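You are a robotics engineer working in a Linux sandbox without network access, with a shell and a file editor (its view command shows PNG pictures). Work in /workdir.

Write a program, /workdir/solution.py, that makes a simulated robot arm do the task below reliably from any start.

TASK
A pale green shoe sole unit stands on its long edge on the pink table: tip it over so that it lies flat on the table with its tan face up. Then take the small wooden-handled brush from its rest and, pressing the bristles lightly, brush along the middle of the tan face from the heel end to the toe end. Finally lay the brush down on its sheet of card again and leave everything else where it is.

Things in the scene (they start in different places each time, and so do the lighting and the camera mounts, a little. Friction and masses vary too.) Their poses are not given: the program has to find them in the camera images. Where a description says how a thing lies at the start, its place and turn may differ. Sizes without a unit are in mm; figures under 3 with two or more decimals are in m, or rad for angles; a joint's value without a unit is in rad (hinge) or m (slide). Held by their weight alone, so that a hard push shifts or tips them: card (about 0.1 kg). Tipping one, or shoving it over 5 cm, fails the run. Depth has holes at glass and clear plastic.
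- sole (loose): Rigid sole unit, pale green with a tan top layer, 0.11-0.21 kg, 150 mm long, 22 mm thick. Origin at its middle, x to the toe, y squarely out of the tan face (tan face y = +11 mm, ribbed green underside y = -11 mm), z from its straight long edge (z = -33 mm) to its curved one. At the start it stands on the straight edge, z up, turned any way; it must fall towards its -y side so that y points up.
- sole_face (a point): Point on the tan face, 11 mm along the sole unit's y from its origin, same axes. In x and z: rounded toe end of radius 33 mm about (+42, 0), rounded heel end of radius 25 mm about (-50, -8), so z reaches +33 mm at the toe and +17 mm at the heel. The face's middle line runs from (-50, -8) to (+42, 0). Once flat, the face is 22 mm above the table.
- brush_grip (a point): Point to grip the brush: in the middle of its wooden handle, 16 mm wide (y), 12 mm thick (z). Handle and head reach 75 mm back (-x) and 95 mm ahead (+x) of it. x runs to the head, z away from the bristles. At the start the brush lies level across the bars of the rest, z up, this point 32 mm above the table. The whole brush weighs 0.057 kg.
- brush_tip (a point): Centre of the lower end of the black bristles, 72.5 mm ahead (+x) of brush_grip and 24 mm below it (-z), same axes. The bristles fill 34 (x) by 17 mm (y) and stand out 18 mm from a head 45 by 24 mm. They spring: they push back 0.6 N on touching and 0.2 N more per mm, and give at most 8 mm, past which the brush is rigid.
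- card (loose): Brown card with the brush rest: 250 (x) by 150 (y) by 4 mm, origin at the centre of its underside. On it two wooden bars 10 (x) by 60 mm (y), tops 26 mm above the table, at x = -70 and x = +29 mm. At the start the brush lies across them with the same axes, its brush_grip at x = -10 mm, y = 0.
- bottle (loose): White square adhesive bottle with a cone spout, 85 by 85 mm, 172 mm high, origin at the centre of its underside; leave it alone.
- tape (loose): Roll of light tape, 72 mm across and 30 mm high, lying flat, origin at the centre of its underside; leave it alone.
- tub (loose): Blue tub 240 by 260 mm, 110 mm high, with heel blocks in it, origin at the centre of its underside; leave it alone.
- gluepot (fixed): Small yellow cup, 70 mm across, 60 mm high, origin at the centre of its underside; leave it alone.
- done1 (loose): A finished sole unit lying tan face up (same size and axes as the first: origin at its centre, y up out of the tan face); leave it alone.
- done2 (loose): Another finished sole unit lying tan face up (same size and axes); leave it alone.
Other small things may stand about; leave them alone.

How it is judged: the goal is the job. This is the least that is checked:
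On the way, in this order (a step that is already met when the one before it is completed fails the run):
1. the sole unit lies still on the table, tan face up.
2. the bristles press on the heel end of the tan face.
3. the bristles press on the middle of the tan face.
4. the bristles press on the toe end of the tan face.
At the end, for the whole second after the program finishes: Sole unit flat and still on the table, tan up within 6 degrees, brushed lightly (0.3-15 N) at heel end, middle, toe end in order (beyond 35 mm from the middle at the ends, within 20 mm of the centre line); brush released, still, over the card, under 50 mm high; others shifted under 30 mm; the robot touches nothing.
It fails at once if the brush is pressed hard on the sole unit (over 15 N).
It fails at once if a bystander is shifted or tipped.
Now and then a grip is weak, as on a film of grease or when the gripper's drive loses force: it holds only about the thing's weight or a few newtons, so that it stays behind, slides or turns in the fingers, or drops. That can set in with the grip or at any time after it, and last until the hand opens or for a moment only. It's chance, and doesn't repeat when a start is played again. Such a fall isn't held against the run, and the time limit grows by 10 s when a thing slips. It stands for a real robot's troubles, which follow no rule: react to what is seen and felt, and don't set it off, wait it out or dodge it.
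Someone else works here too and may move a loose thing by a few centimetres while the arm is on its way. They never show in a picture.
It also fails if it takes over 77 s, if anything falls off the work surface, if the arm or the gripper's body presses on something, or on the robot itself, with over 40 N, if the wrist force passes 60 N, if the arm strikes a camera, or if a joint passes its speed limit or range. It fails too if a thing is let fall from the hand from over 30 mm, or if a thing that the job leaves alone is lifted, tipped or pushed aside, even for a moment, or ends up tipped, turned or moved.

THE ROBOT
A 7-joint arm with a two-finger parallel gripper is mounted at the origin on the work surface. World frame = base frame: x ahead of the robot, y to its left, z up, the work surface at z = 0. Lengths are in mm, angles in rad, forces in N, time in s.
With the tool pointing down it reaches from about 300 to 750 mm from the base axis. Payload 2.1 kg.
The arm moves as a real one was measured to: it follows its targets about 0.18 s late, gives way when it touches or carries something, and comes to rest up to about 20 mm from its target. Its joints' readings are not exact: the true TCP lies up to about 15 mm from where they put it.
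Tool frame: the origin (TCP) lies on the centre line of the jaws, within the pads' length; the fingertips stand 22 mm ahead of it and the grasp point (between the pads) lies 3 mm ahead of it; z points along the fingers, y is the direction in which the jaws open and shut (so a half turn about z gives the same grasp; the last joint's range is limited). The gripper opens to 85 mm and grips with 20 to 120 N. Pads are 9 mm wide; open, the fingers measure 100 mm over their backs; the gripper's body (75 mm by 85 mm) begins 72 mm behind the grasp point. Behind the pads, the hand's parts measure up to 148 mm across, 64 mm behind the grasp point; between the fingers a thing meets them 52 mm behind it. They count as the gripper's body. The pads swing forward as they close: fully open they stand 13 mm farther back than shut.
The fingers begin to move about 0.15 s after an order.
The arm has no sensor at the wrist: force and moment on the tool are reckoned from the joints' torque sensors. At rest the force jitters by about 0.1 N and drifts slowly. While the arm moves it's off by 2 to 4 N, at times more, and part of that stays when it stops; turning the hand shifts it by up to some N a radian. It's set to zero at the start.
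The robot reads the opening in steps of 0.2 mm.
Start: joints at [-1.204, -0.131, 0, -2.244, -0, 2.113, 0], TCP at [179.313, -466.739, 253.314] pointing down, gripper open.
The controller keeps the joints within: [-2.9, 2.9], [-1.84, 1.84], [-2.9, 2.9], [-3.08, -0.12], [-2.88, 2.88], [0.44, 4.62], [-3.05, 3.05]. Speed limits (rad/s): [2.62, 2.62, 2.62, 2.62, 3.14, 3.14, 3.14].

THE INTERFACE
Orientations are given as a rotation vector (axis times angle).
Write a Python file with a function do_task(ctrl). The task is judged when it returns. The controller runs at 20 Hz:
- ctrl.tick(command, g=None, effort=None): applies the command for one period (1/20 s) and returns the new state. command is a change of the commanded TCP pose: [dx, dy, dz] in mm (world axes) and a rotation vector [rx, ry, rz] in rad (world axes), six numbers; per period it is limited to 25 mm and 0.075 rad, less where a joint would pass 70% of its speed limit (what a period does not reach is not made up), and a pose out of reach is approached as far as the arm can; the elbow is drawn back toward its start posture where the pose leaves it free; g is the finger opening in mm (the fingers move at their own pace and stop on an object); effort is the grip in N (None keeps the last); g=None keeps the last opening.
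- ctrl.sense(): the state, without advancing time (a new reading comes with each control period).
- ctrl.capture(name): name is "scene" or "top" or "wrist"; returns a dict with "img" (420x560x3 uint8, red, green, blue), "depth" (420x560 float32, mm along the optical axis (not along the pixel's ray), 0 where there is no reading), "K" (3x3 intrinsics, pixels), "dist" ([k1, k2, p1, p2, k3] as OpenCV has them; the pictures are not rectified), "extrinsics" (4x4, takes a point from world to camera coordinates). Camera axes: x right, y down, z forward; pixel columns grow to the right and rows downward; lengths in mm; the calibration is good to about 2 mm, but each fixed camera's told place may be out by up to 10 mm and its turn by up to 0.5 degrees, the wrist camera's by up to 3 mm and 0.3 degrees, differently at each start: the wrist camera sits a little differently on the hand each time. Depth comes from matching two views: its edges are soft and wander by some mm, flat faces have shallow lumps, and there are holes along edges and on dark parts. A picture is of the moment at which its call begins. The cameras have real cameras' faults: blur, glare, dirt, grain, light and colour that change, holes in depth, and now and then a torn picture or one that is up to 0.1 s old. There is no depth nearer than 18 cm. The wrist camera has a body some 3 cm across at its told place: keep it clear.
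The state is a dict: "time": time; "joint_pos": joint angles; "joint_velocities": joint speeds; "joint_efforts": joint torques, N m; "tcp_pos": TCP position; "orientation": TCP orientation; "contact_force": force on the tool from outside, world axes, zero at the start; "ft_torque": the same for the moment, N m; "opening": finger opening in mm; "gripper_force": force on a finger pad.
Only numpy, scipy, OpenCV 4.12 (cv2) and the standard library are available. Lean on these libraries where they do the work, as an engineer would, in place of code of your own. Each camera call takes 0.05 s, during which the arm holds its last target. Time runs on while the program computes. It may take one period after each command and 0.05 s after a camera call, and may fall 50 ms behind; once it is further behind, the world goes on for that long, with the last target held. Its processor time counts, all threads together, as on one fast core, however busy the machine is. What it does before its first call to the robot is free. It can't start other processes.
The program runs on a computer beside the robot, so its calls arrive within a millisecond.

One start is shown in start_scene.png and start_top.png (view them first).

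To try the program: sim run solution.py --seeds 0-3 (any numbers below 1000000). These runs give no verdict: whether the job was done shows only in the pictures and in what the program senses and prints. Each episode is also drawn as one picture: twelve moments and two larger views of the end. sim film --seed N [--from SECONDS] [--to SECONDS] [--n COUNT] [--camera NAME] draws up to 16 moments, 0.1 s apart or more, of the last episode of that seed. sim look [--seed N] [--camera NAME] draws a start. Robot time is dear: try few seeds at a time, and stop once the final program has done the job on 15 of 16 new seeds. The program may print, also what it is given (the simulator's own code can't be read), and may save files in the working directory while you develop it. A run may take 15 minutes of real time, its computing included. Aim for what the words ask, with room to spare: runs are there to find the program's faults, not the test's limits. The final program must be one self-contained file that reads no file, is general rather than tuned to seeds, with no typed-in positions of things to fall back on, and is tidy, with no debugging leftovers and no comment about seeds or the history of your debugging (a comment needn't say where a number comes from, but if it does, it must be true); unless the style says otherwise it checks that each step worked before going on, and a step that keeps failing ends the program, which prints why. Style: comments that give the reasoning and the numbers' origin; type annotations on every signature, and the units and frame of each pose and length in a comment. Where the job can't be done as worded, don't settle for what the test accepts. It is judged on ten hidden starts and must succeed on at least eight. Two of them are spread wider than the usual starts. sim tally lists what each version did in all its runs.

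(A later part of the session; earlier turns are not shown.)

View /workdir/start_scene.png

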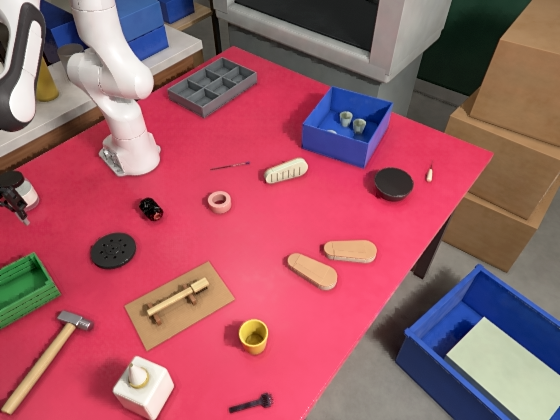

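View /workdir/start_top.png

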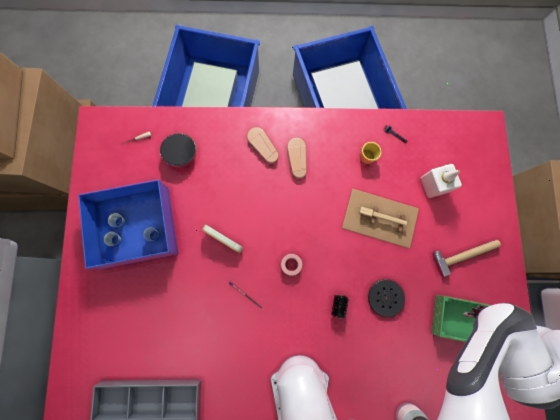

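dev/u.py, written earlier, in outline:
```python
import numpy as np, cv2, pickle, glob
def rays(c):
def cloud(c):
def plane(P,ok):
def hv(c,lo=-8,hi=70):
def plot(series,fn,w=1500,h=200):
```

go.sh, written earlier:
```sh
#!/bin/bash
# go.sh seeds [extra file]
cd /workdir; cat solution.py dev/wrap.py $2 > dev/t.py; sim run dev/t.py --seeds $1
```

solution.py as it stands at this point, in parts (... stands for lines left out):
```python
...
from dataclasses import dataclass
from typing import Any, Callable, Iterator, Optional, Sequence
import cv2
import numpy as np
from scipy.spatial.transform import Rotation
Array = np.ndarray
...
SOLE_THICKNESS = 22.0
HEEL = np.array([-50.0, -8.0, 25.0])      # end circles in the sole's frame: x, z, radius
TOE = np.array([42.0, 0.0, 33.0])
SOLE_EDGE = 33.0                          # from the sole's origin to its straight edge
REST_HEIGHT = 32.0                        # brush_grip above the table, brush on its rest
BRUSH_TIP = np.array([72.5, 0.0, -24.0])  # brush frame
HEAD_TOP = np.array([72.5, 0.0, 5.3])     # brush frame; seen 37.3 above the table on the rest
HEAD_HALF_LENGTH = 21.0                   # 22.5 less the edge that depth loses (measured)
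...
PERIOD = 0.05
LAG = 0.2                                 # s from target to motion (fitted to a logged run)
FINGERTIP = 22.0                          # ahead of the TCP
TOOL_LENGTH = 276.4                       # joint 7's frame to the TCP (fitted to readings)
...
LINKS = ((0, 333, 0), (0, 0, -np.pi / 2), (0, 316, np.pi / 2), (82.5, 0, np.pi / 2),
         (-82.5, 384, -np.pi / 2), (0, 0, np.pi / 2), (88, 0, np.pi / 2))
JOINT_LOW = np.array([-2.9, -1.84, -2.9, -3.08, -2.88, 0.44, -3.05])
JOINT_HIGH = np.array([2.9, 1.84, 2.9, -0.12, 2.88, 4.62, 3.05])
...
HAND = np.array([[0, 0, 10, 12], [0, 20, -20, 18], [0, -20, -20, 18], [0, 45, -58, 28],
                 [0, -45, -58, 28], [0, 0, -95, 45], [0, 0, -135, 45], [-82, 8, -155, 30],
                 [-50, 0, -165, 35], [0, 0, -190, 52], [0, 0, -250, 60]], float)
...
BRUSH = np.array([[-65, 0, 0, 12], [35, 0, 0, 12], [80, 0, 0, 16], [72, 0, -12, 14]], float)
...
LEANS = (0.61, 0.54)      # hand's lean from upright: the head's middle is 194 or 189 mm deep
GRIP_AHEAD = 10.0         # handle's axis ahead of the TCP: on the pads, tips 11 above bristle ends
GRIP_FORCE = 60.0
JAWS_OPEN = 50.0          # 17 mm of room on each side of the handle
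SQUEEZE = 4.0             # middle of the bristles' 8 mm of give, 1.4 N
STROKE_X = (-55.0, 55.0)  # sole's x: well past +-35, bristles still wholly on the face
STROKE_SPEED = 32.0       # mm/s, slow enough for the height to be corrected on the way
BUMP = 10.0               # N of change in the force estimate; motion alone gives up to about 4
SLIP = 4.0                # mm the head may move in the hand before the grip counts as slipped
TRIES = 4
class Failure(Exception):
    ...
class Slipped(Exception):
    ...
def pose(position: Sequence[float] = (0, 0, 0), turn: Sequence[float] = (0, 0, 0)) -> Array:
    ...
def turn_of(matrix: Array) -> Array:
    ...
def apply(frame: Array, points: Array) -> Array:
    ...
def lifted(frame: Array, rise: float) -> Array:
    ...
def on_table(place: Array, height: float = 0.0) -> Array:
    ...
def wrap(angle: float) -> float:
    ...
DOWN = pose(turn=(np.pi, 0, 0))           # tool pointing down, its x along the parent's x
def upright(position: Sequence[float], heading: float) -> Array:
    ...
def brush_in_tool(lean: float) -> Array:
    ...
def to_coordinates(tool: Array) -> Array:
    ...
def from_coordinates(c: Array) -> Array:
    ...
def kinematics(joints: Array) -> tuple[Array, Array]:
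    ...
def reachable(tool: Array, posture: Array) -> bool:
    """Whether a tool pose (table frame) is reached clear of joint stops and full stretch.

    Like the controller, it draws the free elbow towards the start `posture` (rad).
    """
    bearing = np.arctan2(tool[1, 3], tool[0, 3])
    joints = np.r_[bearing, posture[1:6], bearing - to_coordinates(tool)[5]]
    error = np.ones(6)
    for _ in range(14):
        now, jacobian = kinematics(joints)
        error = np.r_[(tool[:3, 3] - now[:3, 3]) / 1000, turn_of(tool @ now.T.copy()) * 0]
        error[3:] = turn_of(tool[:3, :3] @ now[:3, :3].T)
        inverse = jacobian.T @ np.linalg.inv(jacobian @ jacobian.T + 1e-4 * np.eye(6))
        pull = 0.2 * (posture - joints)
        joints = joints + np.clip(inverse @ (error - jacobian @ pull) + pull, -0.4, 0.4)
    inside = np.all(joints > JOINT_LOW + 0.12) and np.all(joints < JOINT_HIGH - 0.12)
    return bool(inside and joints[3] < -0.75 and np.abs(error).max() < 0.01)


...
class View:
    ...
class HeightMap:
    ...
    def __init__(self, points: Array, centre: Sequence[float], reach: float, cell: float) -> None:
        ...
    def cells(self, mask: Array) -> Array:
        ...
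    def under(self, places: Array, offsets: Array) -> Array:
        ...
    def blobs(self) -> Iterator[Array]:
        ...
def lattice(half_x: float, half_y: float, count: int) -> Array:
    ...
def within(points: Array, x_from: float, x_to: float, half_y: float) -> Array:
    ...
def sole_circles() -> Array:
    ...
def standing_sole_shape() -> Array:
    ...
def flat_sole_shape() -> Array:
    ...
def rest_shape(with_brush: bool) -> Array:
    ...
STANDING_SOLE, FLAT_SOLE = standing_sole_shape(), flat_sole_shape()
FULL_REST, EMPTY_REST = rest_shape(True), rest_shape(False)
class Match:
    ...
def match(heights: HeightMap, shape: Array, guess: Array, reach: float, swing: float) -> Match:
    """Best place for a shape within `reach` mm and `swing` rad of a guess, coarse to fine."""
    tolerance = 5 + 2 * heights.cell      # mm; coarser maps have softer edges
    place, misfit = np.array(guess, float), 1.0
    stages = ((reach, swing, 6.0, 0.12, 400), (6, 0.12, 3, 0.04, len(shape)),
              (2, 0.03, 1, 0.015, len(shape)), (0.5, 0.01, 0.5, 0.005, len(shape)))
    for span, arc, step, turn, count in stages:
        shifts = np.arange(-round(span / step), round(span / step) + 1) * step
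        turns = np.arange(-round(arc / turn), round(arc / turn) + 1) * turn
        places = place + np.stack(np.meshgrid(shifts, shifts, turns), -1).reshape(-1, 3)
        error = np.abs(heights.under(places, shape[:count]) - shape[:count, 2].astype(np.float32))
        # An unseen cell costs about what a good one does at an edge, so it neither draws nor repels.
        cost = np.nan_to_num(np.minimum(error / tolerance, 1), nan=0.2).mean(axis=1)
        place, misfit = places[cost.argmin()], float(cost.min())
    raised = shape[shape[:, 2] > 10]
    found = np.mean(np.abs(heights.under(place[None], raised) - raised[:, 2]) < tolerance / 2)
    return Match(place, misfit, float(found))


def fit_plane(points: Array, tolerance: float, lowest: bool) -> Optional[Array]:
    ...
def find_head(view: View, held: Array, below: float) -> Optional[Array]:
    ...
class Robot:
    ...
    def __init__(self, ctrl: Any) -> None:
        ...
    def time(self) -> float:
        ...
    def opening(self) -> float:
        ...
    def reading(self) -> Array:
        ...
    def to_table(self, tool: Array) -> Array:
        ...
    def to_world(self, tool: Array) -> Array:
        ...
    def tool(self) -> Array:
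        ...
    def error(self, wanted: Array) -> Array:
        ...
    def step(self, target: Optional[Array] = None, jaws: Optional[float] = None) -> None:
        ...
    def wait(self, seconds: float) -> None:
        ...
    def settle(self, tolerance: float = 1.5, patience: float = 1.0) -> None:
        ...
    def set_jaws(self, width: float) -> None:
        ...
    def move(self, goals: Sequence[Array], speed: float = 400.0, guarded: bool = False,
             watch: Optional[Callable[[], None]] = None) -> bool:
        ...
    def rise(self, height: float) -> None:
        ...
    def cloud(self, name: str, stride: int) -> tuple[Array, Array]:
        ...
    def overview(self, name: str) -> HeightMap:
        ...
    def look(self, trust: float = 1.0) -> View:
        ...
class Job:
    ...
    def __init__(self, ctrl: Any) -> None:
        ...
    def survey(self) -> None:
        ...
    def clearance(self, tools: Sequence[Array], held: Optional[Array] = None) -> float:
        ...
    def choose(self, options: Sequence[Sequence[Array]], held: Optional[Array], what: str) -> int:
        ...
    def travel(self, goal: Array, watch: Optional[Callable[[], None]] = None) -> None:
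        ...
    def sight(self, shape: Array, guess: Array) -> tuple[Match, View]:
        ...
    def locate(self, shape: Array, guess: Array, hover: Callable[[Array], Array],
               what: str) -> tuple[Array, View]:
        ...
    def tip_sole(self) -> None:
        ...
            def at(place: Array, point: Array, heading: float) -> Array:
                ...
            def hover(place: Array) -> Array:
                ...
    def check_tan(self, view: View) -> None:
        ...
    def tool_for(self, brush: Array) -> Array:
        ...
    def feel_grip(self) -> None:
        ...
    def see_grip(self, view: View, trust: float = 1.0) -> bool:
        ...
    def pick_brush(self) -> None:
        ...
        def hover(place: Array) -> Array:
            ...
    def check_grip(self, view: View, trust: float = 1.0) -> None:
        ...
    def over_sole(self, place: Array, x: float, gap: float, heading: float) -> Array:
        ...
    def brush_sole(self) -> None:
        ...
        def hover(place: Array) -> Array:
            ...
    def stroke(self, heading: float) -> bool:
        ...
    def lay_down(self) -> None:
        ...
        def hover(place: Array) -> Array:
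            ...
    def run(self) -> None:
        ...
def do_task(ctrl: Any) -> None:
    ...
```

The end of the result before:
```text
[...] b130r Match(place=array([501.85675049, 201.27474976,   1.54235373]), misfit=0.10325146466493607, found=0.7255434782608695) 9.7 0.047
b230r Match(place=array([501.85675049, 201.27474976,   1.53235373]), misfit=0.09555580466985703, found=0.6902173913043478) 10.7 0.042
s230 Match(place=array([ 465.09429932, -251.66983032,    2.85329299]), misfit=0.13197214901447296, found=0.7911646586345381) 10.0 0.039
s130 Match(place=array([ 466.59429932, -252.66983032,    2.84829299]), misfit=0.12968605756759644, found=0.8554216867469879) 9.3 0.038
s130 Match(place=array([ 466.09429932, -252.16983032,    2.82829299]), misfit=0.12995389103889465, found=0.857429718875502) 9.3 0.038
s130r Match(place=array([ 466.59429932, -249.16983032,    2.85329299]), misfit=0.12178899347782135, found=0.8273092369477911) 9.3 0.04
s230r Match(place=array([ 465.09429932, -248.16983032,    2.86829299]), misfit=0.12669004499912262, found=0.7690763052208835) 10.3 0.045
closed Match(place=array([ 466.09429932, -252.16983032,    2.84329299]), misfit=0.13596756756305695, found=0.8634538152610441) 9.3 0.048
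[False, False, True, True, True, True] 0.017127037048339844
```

```bash
cd /workdir; sed -i 's/JOINT_LOW + 0.12/JOINT_LOW + 0.07/; s/JOINT_HIGH - 0.12/JOINT_HIGH - 0.07/' solution.py; dev/go.sh 1
```

```text
seed 1: ran (32.99 s, 1.14 s of it while the program computed)
  peaks (forces smoothed over 0.04 s; joint_speed as a share of its limit): {'wrist_N': 3.49, 'joint_speed': 0.43}
  printed:
      0.3 survey [ 451.09 -227.17    2.84] [487.86 216.77   1.5 ]
      0.3 tip_sole
      2.7    STANDING_SOLE [ 461.09 -250.17    2.85] mis 0.13 found 0.86 floor 9.8
      7.6    FLAT_SOLE [ 475.82 -205.05    2.77] mis 0.07 found 0.93 floor 10.2
      7.6 pick_brush
     10.0    FULL_REST [498.36 197.77   1.51] mis 0.13 found 0.45 floor 7.4
     10.7    FULL_REST [497.86 196.27   1.51] mis 0.12 found 0.69 floor 7.3
     11.9    FULL_REST [499.86 195.77   1.52] mis 0.13 found 0.61 floor 6.9
     14.3    head [ 0.62  2.28 -0.89] pitch -0.006 tipz 8.4 open 12.9
     14.3 brush_sole
     14.3    choose brush the sole 1 gap 26
     15.1    head [-0.54  0.33 -0.16] pitch -0.003 tipz 75.8 open 12.9
     17.9    FLAT_SOLE [ 469.82 -207.55    2.76] mis 0.12 found 0.59 floor 6.3
     17.9    head [-1.04  0.05 -0.18] pitch -0.003 tipz 79.1 open 12.9
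     19.2    FLAT_SOLE [ 470.82 -209.55    2.77] mis 0.11 found 0.76 floor 6.4
     19.2    head [-1.28  0.04 -0.24] pitch -0.004 tipz 32.4 open 12.9
     19.2 stroke
     25.4    FLAT_SOLE [ 479.82 -209.55    2.8 ] mis 0.11 found 0.67 floor 5.6
     25.4 lay_down
     27.8    EMPTY_REST [535.86 199.77   1.53] mis 0.16 found 0.04 floor 6.9
     28.8    EMPTY_REST [534.86 198.27   1.55] mis 0.17 found 0.03 floor 7.6
     29.9    EMPTY_REST [535.86 201.77   1.54] mis 0.17 found 0.00 floor 8.1
     31.0    EMPTY_REST [533.36 222.27   1.51] mis 0.17 found 0.00 floor 8.4
    stopped: the wrist camera cannot find the rest
     31.6 squeeze [-10.9 -11.  -10.1  -1.9   1.5   1.8   3.2   5.8   5.7   4.    4.8   4.6   4.3   4.5   4.5   4.2   4.    3.8   3.7   3.7   3.5]
    dz [-0.2 -0.2 -0.2  1.   0.4  0.4  0.6  1.3  1.3  0.7  0.8  0.8  0.8  0.8  0.8  0.7  0.7  0.7  0.6  0.7  0.6]
    data/r_9319.pkl
seed 1 drawn, picture: /workdir/pics/film_3_1.png
1 run
```

```bash
cd /workdir; cat > dev/show.py <<'E'
import sys;sys.path[:0]=['.','dev']
from u import *
import solution as S
L,C,E=pickle.load(open(sys.argv[1],'rb'))
g=lambda k:np.array([l[k] for l in L]);t=g('time')
if len(sys.argv)>2:
    ims=[]
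    for x in sys.argv[2:]:
        c=min([c for c in C if c['name']=='wrist'],key=lambda c:abs(c['s']['time']-float(x)))
        im=c['img'][...,::-1].copy();cv2.putText(im,'%.1f'%c['s']['time'],(5,20),0,.7,(255,255,255),2)
        ims+=[im,hv(c)[0]]
    tile(ims,4,'dev/n.png')
tg=g('tg');ex=np.array([np.interp(t-.2,t,tg[:,k,3]) for k in range(3)]).T
plot([('p',t,g('tcp_pos')),('err',t,np.clip(g('tcp_pos')-ex,-10,10)),('trim',t,g('trim')[:,:3]),('rtrim',t,g('trim')[:,3:]),('F',t,g('contact_force')),('open,gf',t,np.c_[g('opening'),g('gripper_force')])],'dev/p.png')
E
python3 dev/show.py data/r_9319.pkl 9.9 11.8 14.2 17.8 19.1 22 25.3 27.7
```

View /workdir/dev/n.png

View /workdir/dev/p.png

View /workdir/pics/film_3_1.png

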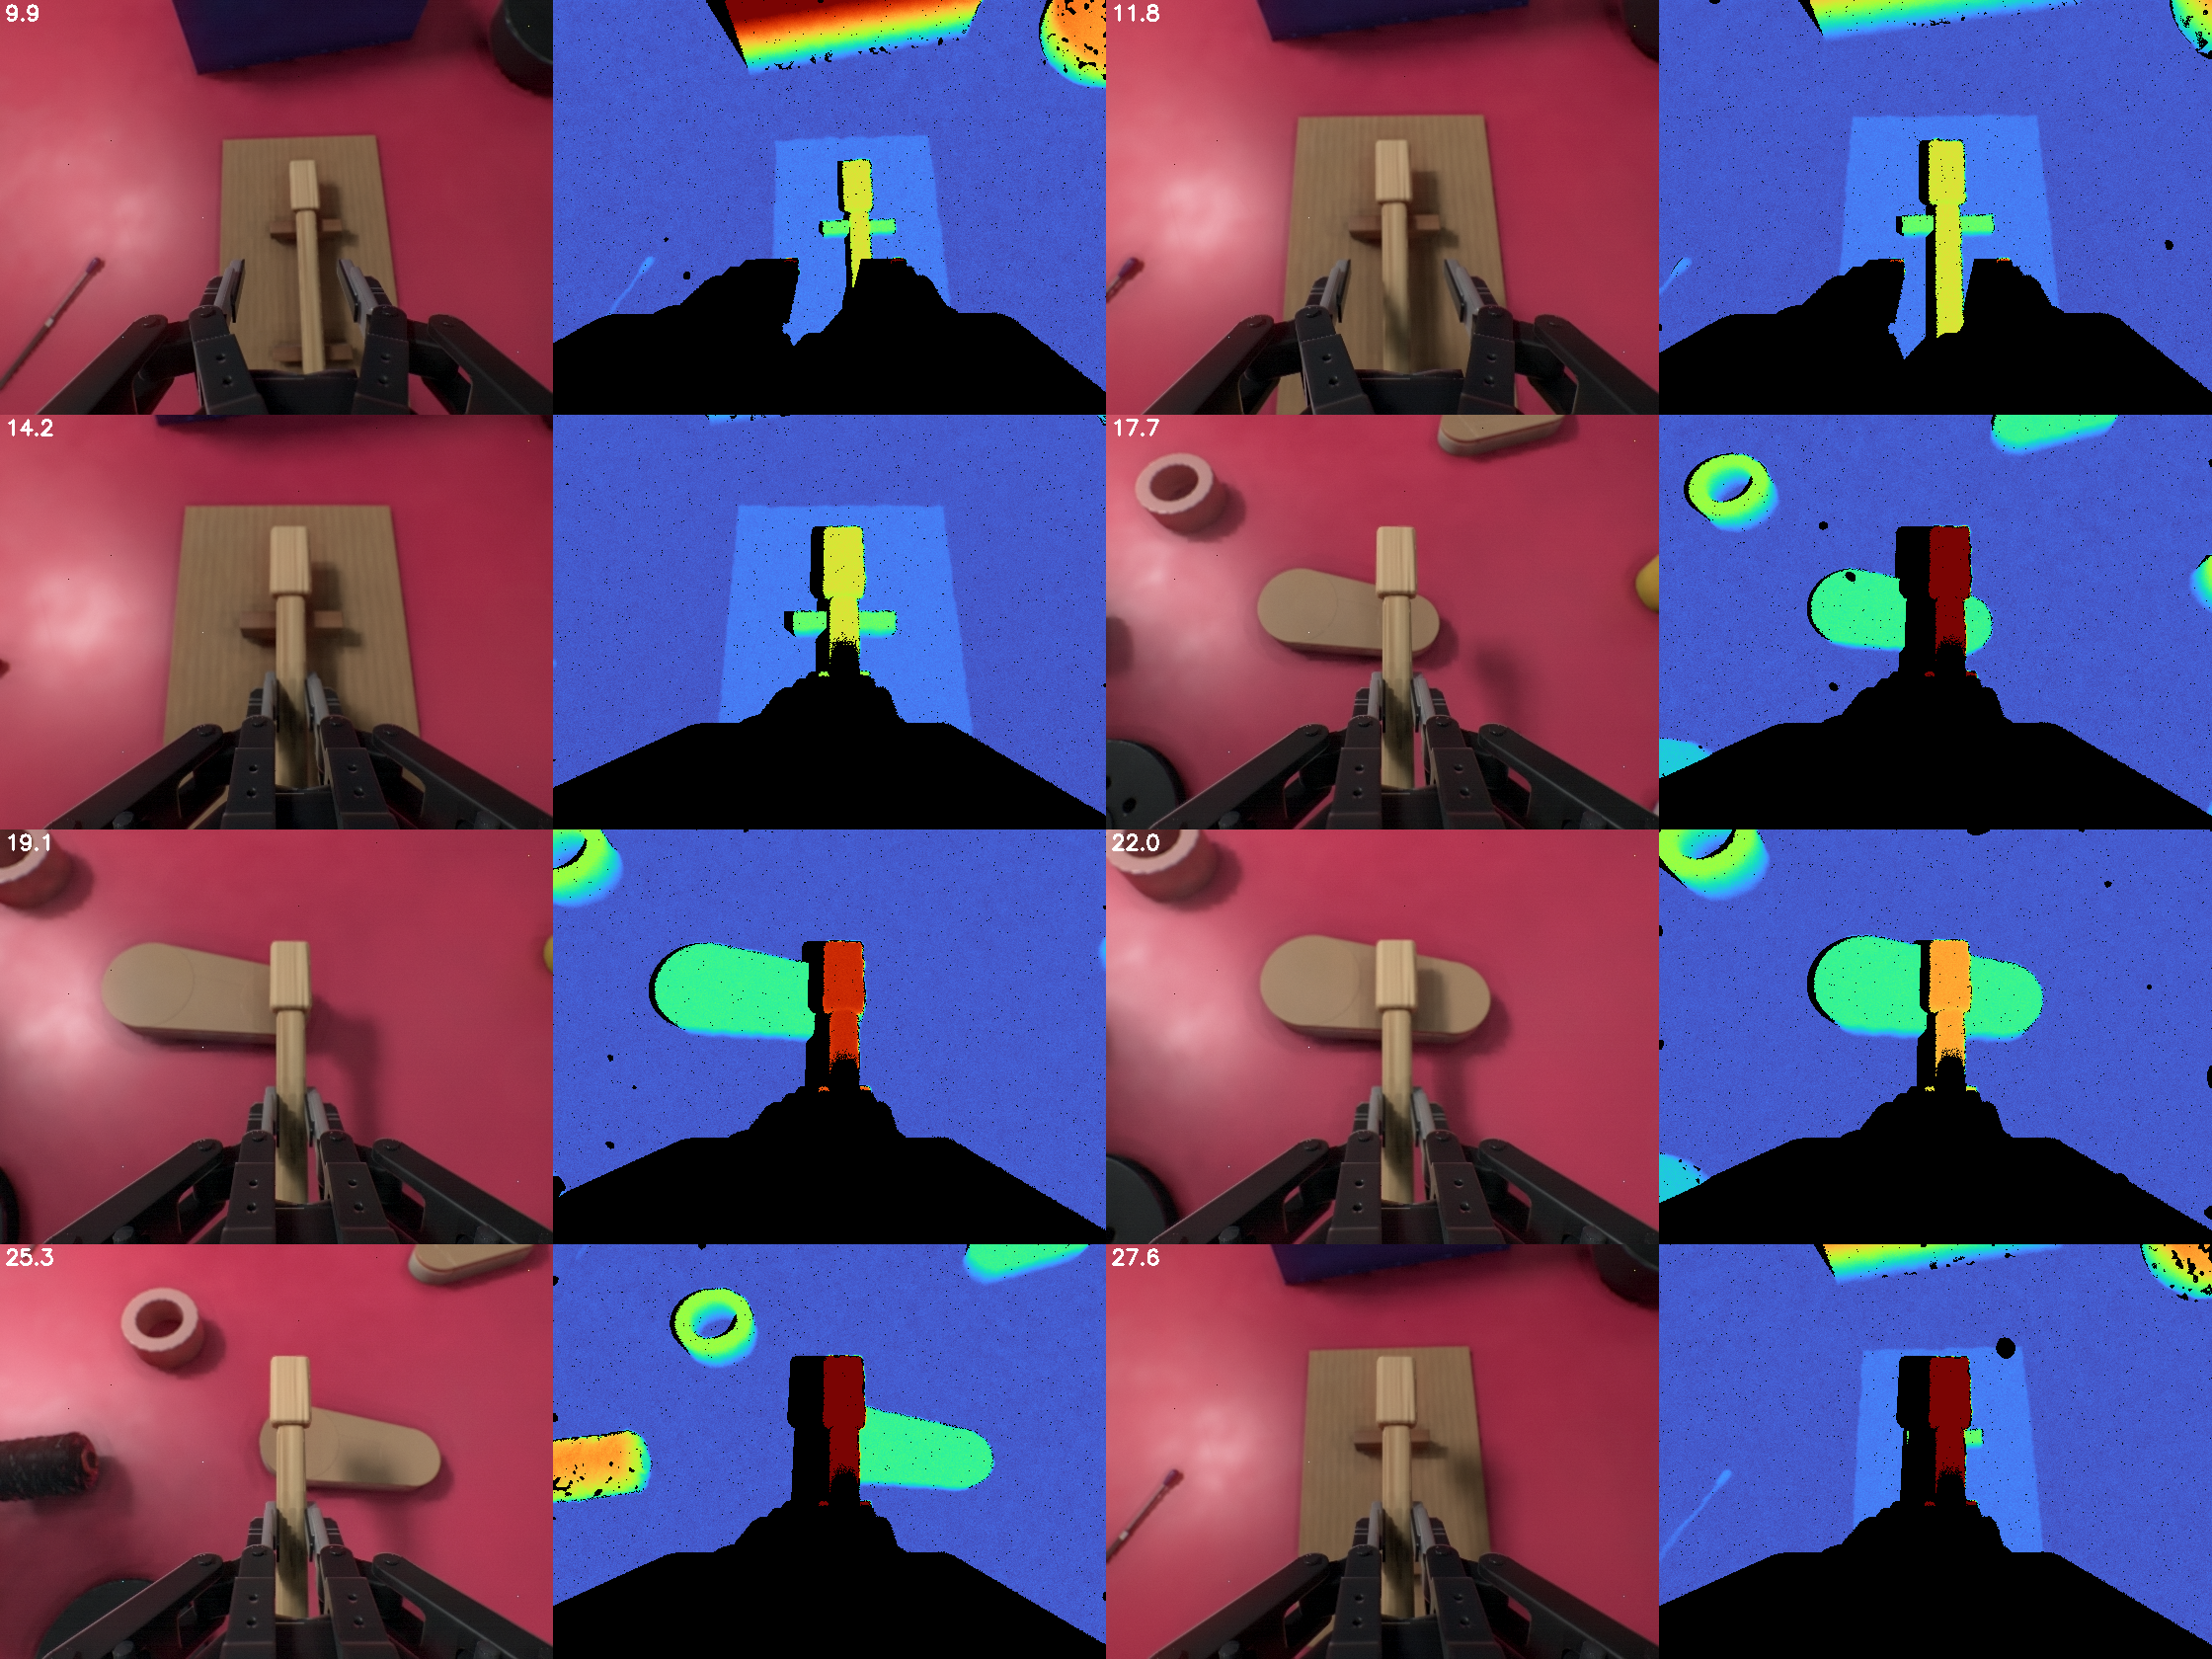

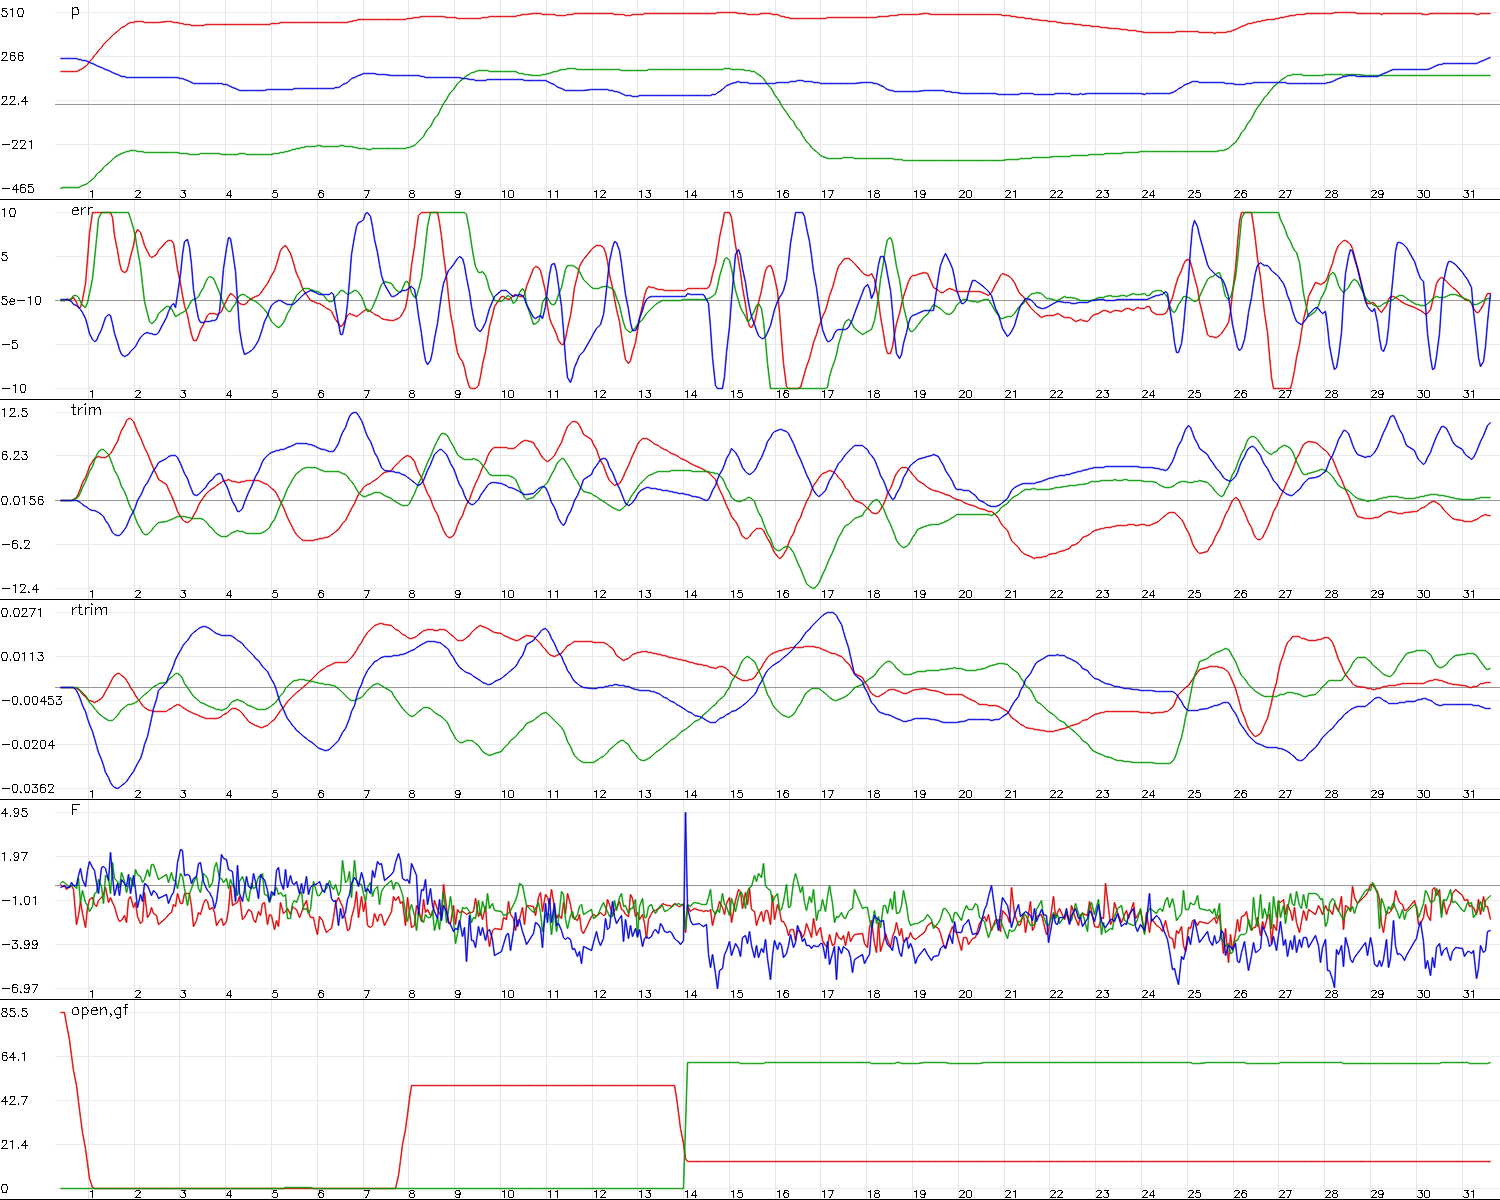

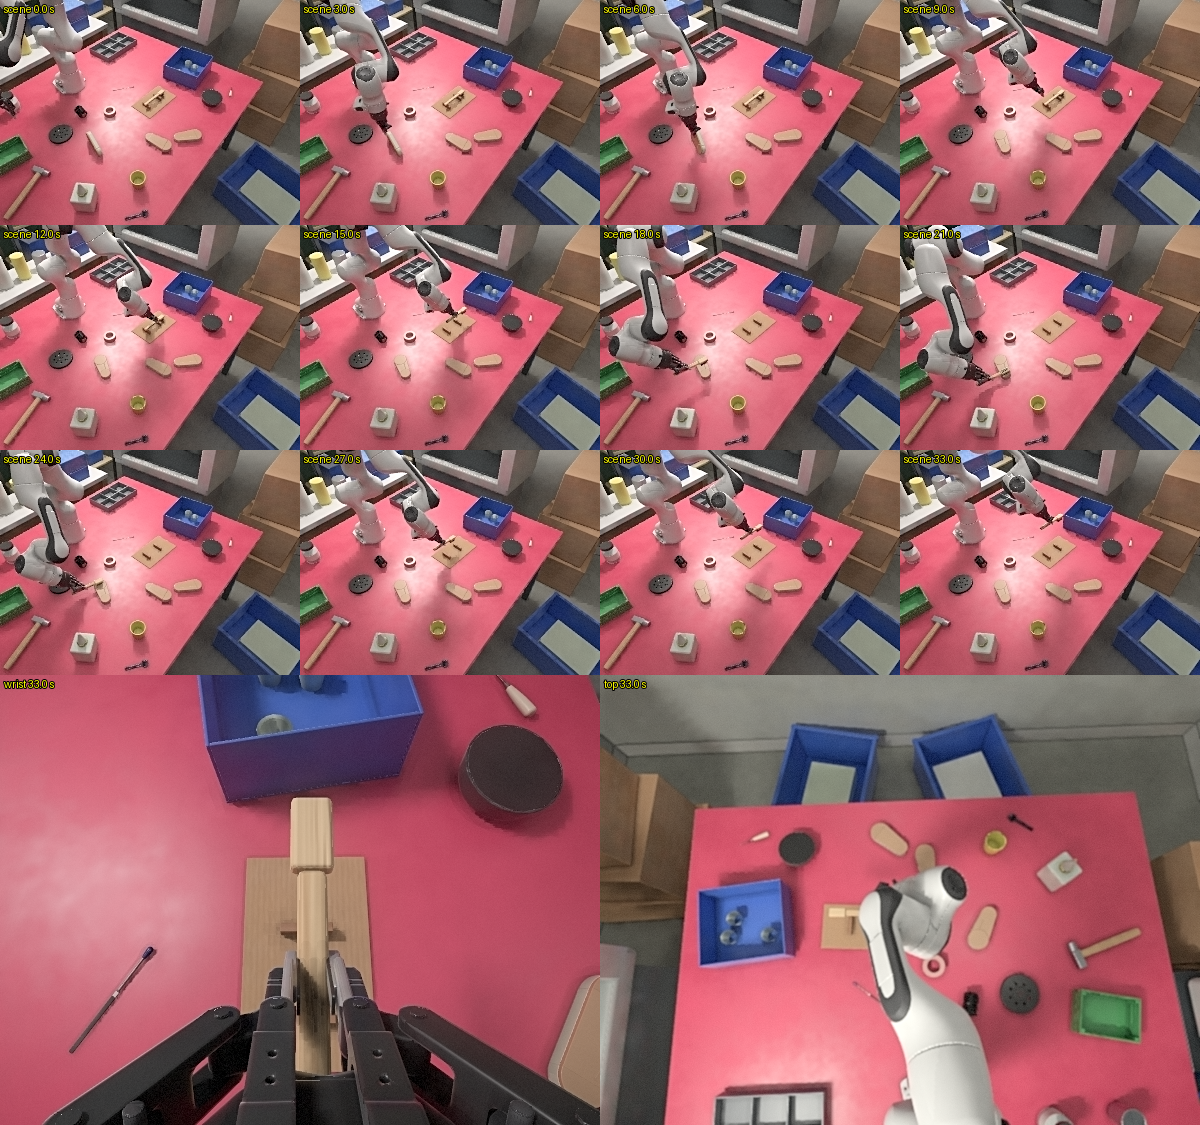

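```bash
cd /workdir; python3 - <<'E'
import re
s=open('solution.py').read()
s=s.replace("tolerance = 5 + 2 * heights.cell      # mm; coarser maps have softer edges","tolerance = heights.cell ** 2")
s=s.replace("np.minimum(error / tolerance, 1), nan=0.2)","np.minimum((error / tolerance) ** 2, 1), nan=0.15)").replace("< tolerance / 2)","< 2 + tolerance / 3)")
open('solution.py','w').write(s)
E
cat > dev/off.py <<'E'
import sys;sys.path[:0]=['.','dev']
import solution as S,pickle,numpy as np,time,glob,cv2
from u import *
np.set_printoptions(suppress=True,precision=2)
L,C,E=pickle.load(open('data/r_9319.pkl','rb'))
class F:
    def __init__(s,c): s.c=c
    def sense(s): return s.c.get('s',L[0])
    def capture(s,n): return s.c
j=S.Job(F(C[0]));j.survey();print(j.sole,j.rest)
for c in C:
    t=c['s']['time'];j.robot.ctrl.c=c
    if t>14:j.held=j.grip
    if 7<t<8 or 17<t<26: m,v=j.sight(S.FLAT_SOLE,np.array([470,-205,2.77]))
    elif t>27: m,v=j.sight(S.EMPTY_REST,np.array([500,195,1.5]))
    else: continue
    print(round(t,1),m,v.tool[:3,3],S.turn_of(j.robot.tilt)*100)
d=pickle.load(open(glob.glob('data/g0*')[0],'rb'));ims=[]
for n in('top','scene'):
    j=S.Job(F(d[n][0]));h=j.robot.overview(n);v=cv2.applyColorMap(np.clip(np.nan_to_num(h.grid)*3+20,0,255).astype('u1'),cv2.COLORMAP_TURBO);v[np.isnan(h.grid)]=0;ims.append(cv2.resize(v,None,fx=2,fy=2,interpolation=0))
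    for sh in (S.STANDING_SOLE,S.FULL_REST):
        print(n,[(m.place.round(1).tolist(),round(m.misfit,2),round(m.found,2)) for m in sorted((S.match(h,sh,p,12,.12) for p in h.blobs()),key=lambda m:m.misfit-m.found)[:4]])
tile(ims,2,'dev/n.png')
E
python3 dev/off.py
```

View /workdir/dev/n.png

```text
[ 451.59 -228.67    2.83] [488.36 217.27   1.5 ]
7.5 Match(place=array([ 475. , -204. ,    2.8]), misfit=0.04586798697710037, found=0.9347471451876019) [ 468.88 -245.82  151.44] [2.32 1.97 0.  ]
17.7 Match(place=array([ 470.  , -207.5 ,    2.77]), misfit=0.08331557363271713, found=0.5872756933115824) [ 481.61 -299.12  109.7 ] [3.58 1.98 0.  ]
19.1 Match(place=array([ 468.5 , -208.  ,    2.75]), misfit=0.0776250958442688, found=0.7406199021207178) [ 498.77 -313.28   65.67] [3.62 1.95 0.  ]
19.3 Match(place=array([ 471.5 , -209.  ,    2.77]), misfit=0.07668746262788773, found=0.7471451876019576) [ 499.02 -312.18   66.02] [3.61 1.97 0.  ]
19.5 Match(place=array([ 472.  , -208.5 ,    2.78]), misfit=0.07668805122375488, found=0.7389885807504079) [ 498.57 -312.4    66.11] [3.61 1.97 0.  ]
19.7 Match(place=array([ 472.  , -209.  ,    2.79]), misfit=0.0760200023651123, found=0.7471451876019576) [ 498.18 -313.53   65.25] [3.62 1.96 0.  ]
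20.0 Match(place=array([ 467.5 , -208.  ,    2.75]), misfit=0.07740373909473419, found=0.763458401305057) [ 498.11 -312.68   55.97] [3.62 1.98 0.  ]
20.2 Match(place=array([ 471.  , -210.  ,    2.76]), misfit=0.07094831764698029, found=0.7781402936378466) [ 498.06 -312.08   52.91] [3.62 1.97 0.  ]
20.5 Match(place=array([ 471.5 , -210.5 ,    2.75]), misfit=0.07468701899051666, found=0.765089722675367) [ 497.94 -312.34   52.67] [3.64 1.96 0.  ]
20.7 Match(place=array([ 472.  , -209.  ,    2.79]), misfit=0.07444782555103302, found=0.7699836867862969) [ 497.12 -312.25   51.26] [3.63 1.95 0.  ]
21.0 Match(place=array([ 470.  , -209.  ,    2.77]), misfit=0.07326462119817734, found=0.7732463295269169) [ 492.7  -310.52   47.58] [3.62 1.96 0.  ]
21.2 Match(place=array([ 470.5 , -208.5 ,    2.75]), misfit=0.07285921275615692, found=0.7504078303425775) [ 484.42 -306.56   47.76] [3.63 1.95 0.  ]
21.5 Match(place=array([ 471.5 , -208.5 ,    2.78]), misfit=0.07355068624019623, found=0.7389885807504079) [ 475.14 -301.51   50.49] [3.59 1.95 0.  ]
21.7 Match(place=array([ 471.  , -208.5 ,    2.78]), misfit=0.07419848442077637, found=0.7373572593800979) [ 466.31 -297.22   49.59] [3.57 1.94 0.  ]
22.0 Match(place=array([ 471.  , -209.5 ,    2.79]), misfit=0.07532884925603867, found=0.7292006525285482) [ 458.91 -294.52   49.75] [3.59 1.94 0.  ]
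22.2 Match(place=array([ 470.5 , -208.  ,    2.76]), misfit=0.07510017603635788, found=0.7079934747145188) [ 451.79 -291.01   50.28] [3.58 1.92 0.  ]
22.5 Match(place=array([ 470.5 , -208.  ,    2.77]), misfit=0.07352377474308014, found=0.6949429037520392) [ 444.11 -287.28   50.12] [3.58 1.91 0.  ]
22.7 Match(place=array([ 471.5 , -207.5 ,    2.78]), misfit=0.07353026419878006, found=0.7047308319738989) [ 436.71 -284.     50.22] [3.55 1.91 0.  ]
23.0 Match(place=array([ 471.  , -207.5 ,    2.77]), misfit=0.07479676604270935, found=0.7030995106035889) [ 430.22 -280.24   50.53] [3.54 1.9  0.  ]
23.2 Match(place=array([ 471.5 , -207.  ,    2.78]), misfit=0.07438262552022934, found=0.7014681892332789) [ 423.48 -276.37   50.55] [3.55 1.89 0.  ]
23.5 Match(place=array([ 471.5 , -206.5 ,    2.78]), misfit=0.07481516152620316, found=0.6965742251223491) [ 416.3  -272.78   50.58] [3.56 1.88 0.  ]
23.7 Match(place=array([ 472.  , -207.5 ,    2.79]), misfit=0.07676664739847183, found=0.7014681892332789) [ 409.24 -269.22   50.7 ] [3.54 1.87 0.  ]
24.0 Match(place=array([ 472.  , -206.5 ,    2.79]), misfit=0.0772758349776268, found=0.7177814029363785) [ 402.08 -265.66   50.71] [3.53 1.87 0.  ]
24.2 Match(place=array([ 482.  , -211.  ,    2.79]), misfit=0.08251049369573593, found=0.7406199021207178) [ 396.61 -262.97   50.94] [3.52 1.86 0.  ]
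25.3 Match(place=array([ 482.5 , -209.5 ,    2.83]), misfit=0.08109134435653687, found=0.6623164763458401) [ 397.73 -263.17  116.2 ] [3.56 1.84 0.  ]
27.6 Match(place=array([498.5, 195. ,   1.5]), misfit=0.12174790352582932, found=0.07272727272727272) [500.59 158.02 107.42] [1.75 3.69 0.  ]
28.7 Match(place=array([499.  , 196.  ,   1.51]), misfit=0.12926271557807922, found=0.03636363636363636) [503.92 162.05 147.07] [1.71 3.74 0.  ]
29.8 Match(place=array([498.  , 202.5 ,   1.46]), misfit=0.1335451602935791, found=0.01818181818181818) [499.74 160.07 183.98] [1.66 3.75 0.  ]
30.9 Match(place=array([499. , 198. ,   1.5]), misfit=0.13561637699604034, found=0.0) [501.43 160.57 216.73] [1.59 3.79 0.  ]
top [([644.5, 230.5, 3.1], 0.32, 0.73), ([627.5, 230.0, 6.3], 0.43, 0.44), ([16.1, -9.8, 3.9], 0.15, 0.02), ([16.6, -9.8, 0.8], 0.16, 0.01)]
top [([494.4, -167.9, 1.7], 0.14, 0.8), ([490.9, -148.9, 4.9], 0.21, 0.63), ([633.5, 238.5, 6.2], 0.28, 0.2), ([229.9, -484.7, 5.8], 0.32, 0.22)]
scene [([639.0, 229.5, 3.2], 0.36, 0.87), ([744.3, 456.7, 1.1], 0.44, 0.39), ([-43.9, -1.5, 3.6], 0.22, 0.0), ([-34.4, -13.5, 1.0], 0.3, 0.05)]
scene [([484.5, -166.1, 1.8], 0.19, 0.78), ([481.0, -142.6, 4.9], 0.25, 0.6), ([620.0, 252.0, -0.1], 0.31, 0.42), ([639.0, 245.0, 3.1], 0.32, 0.37)]
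```

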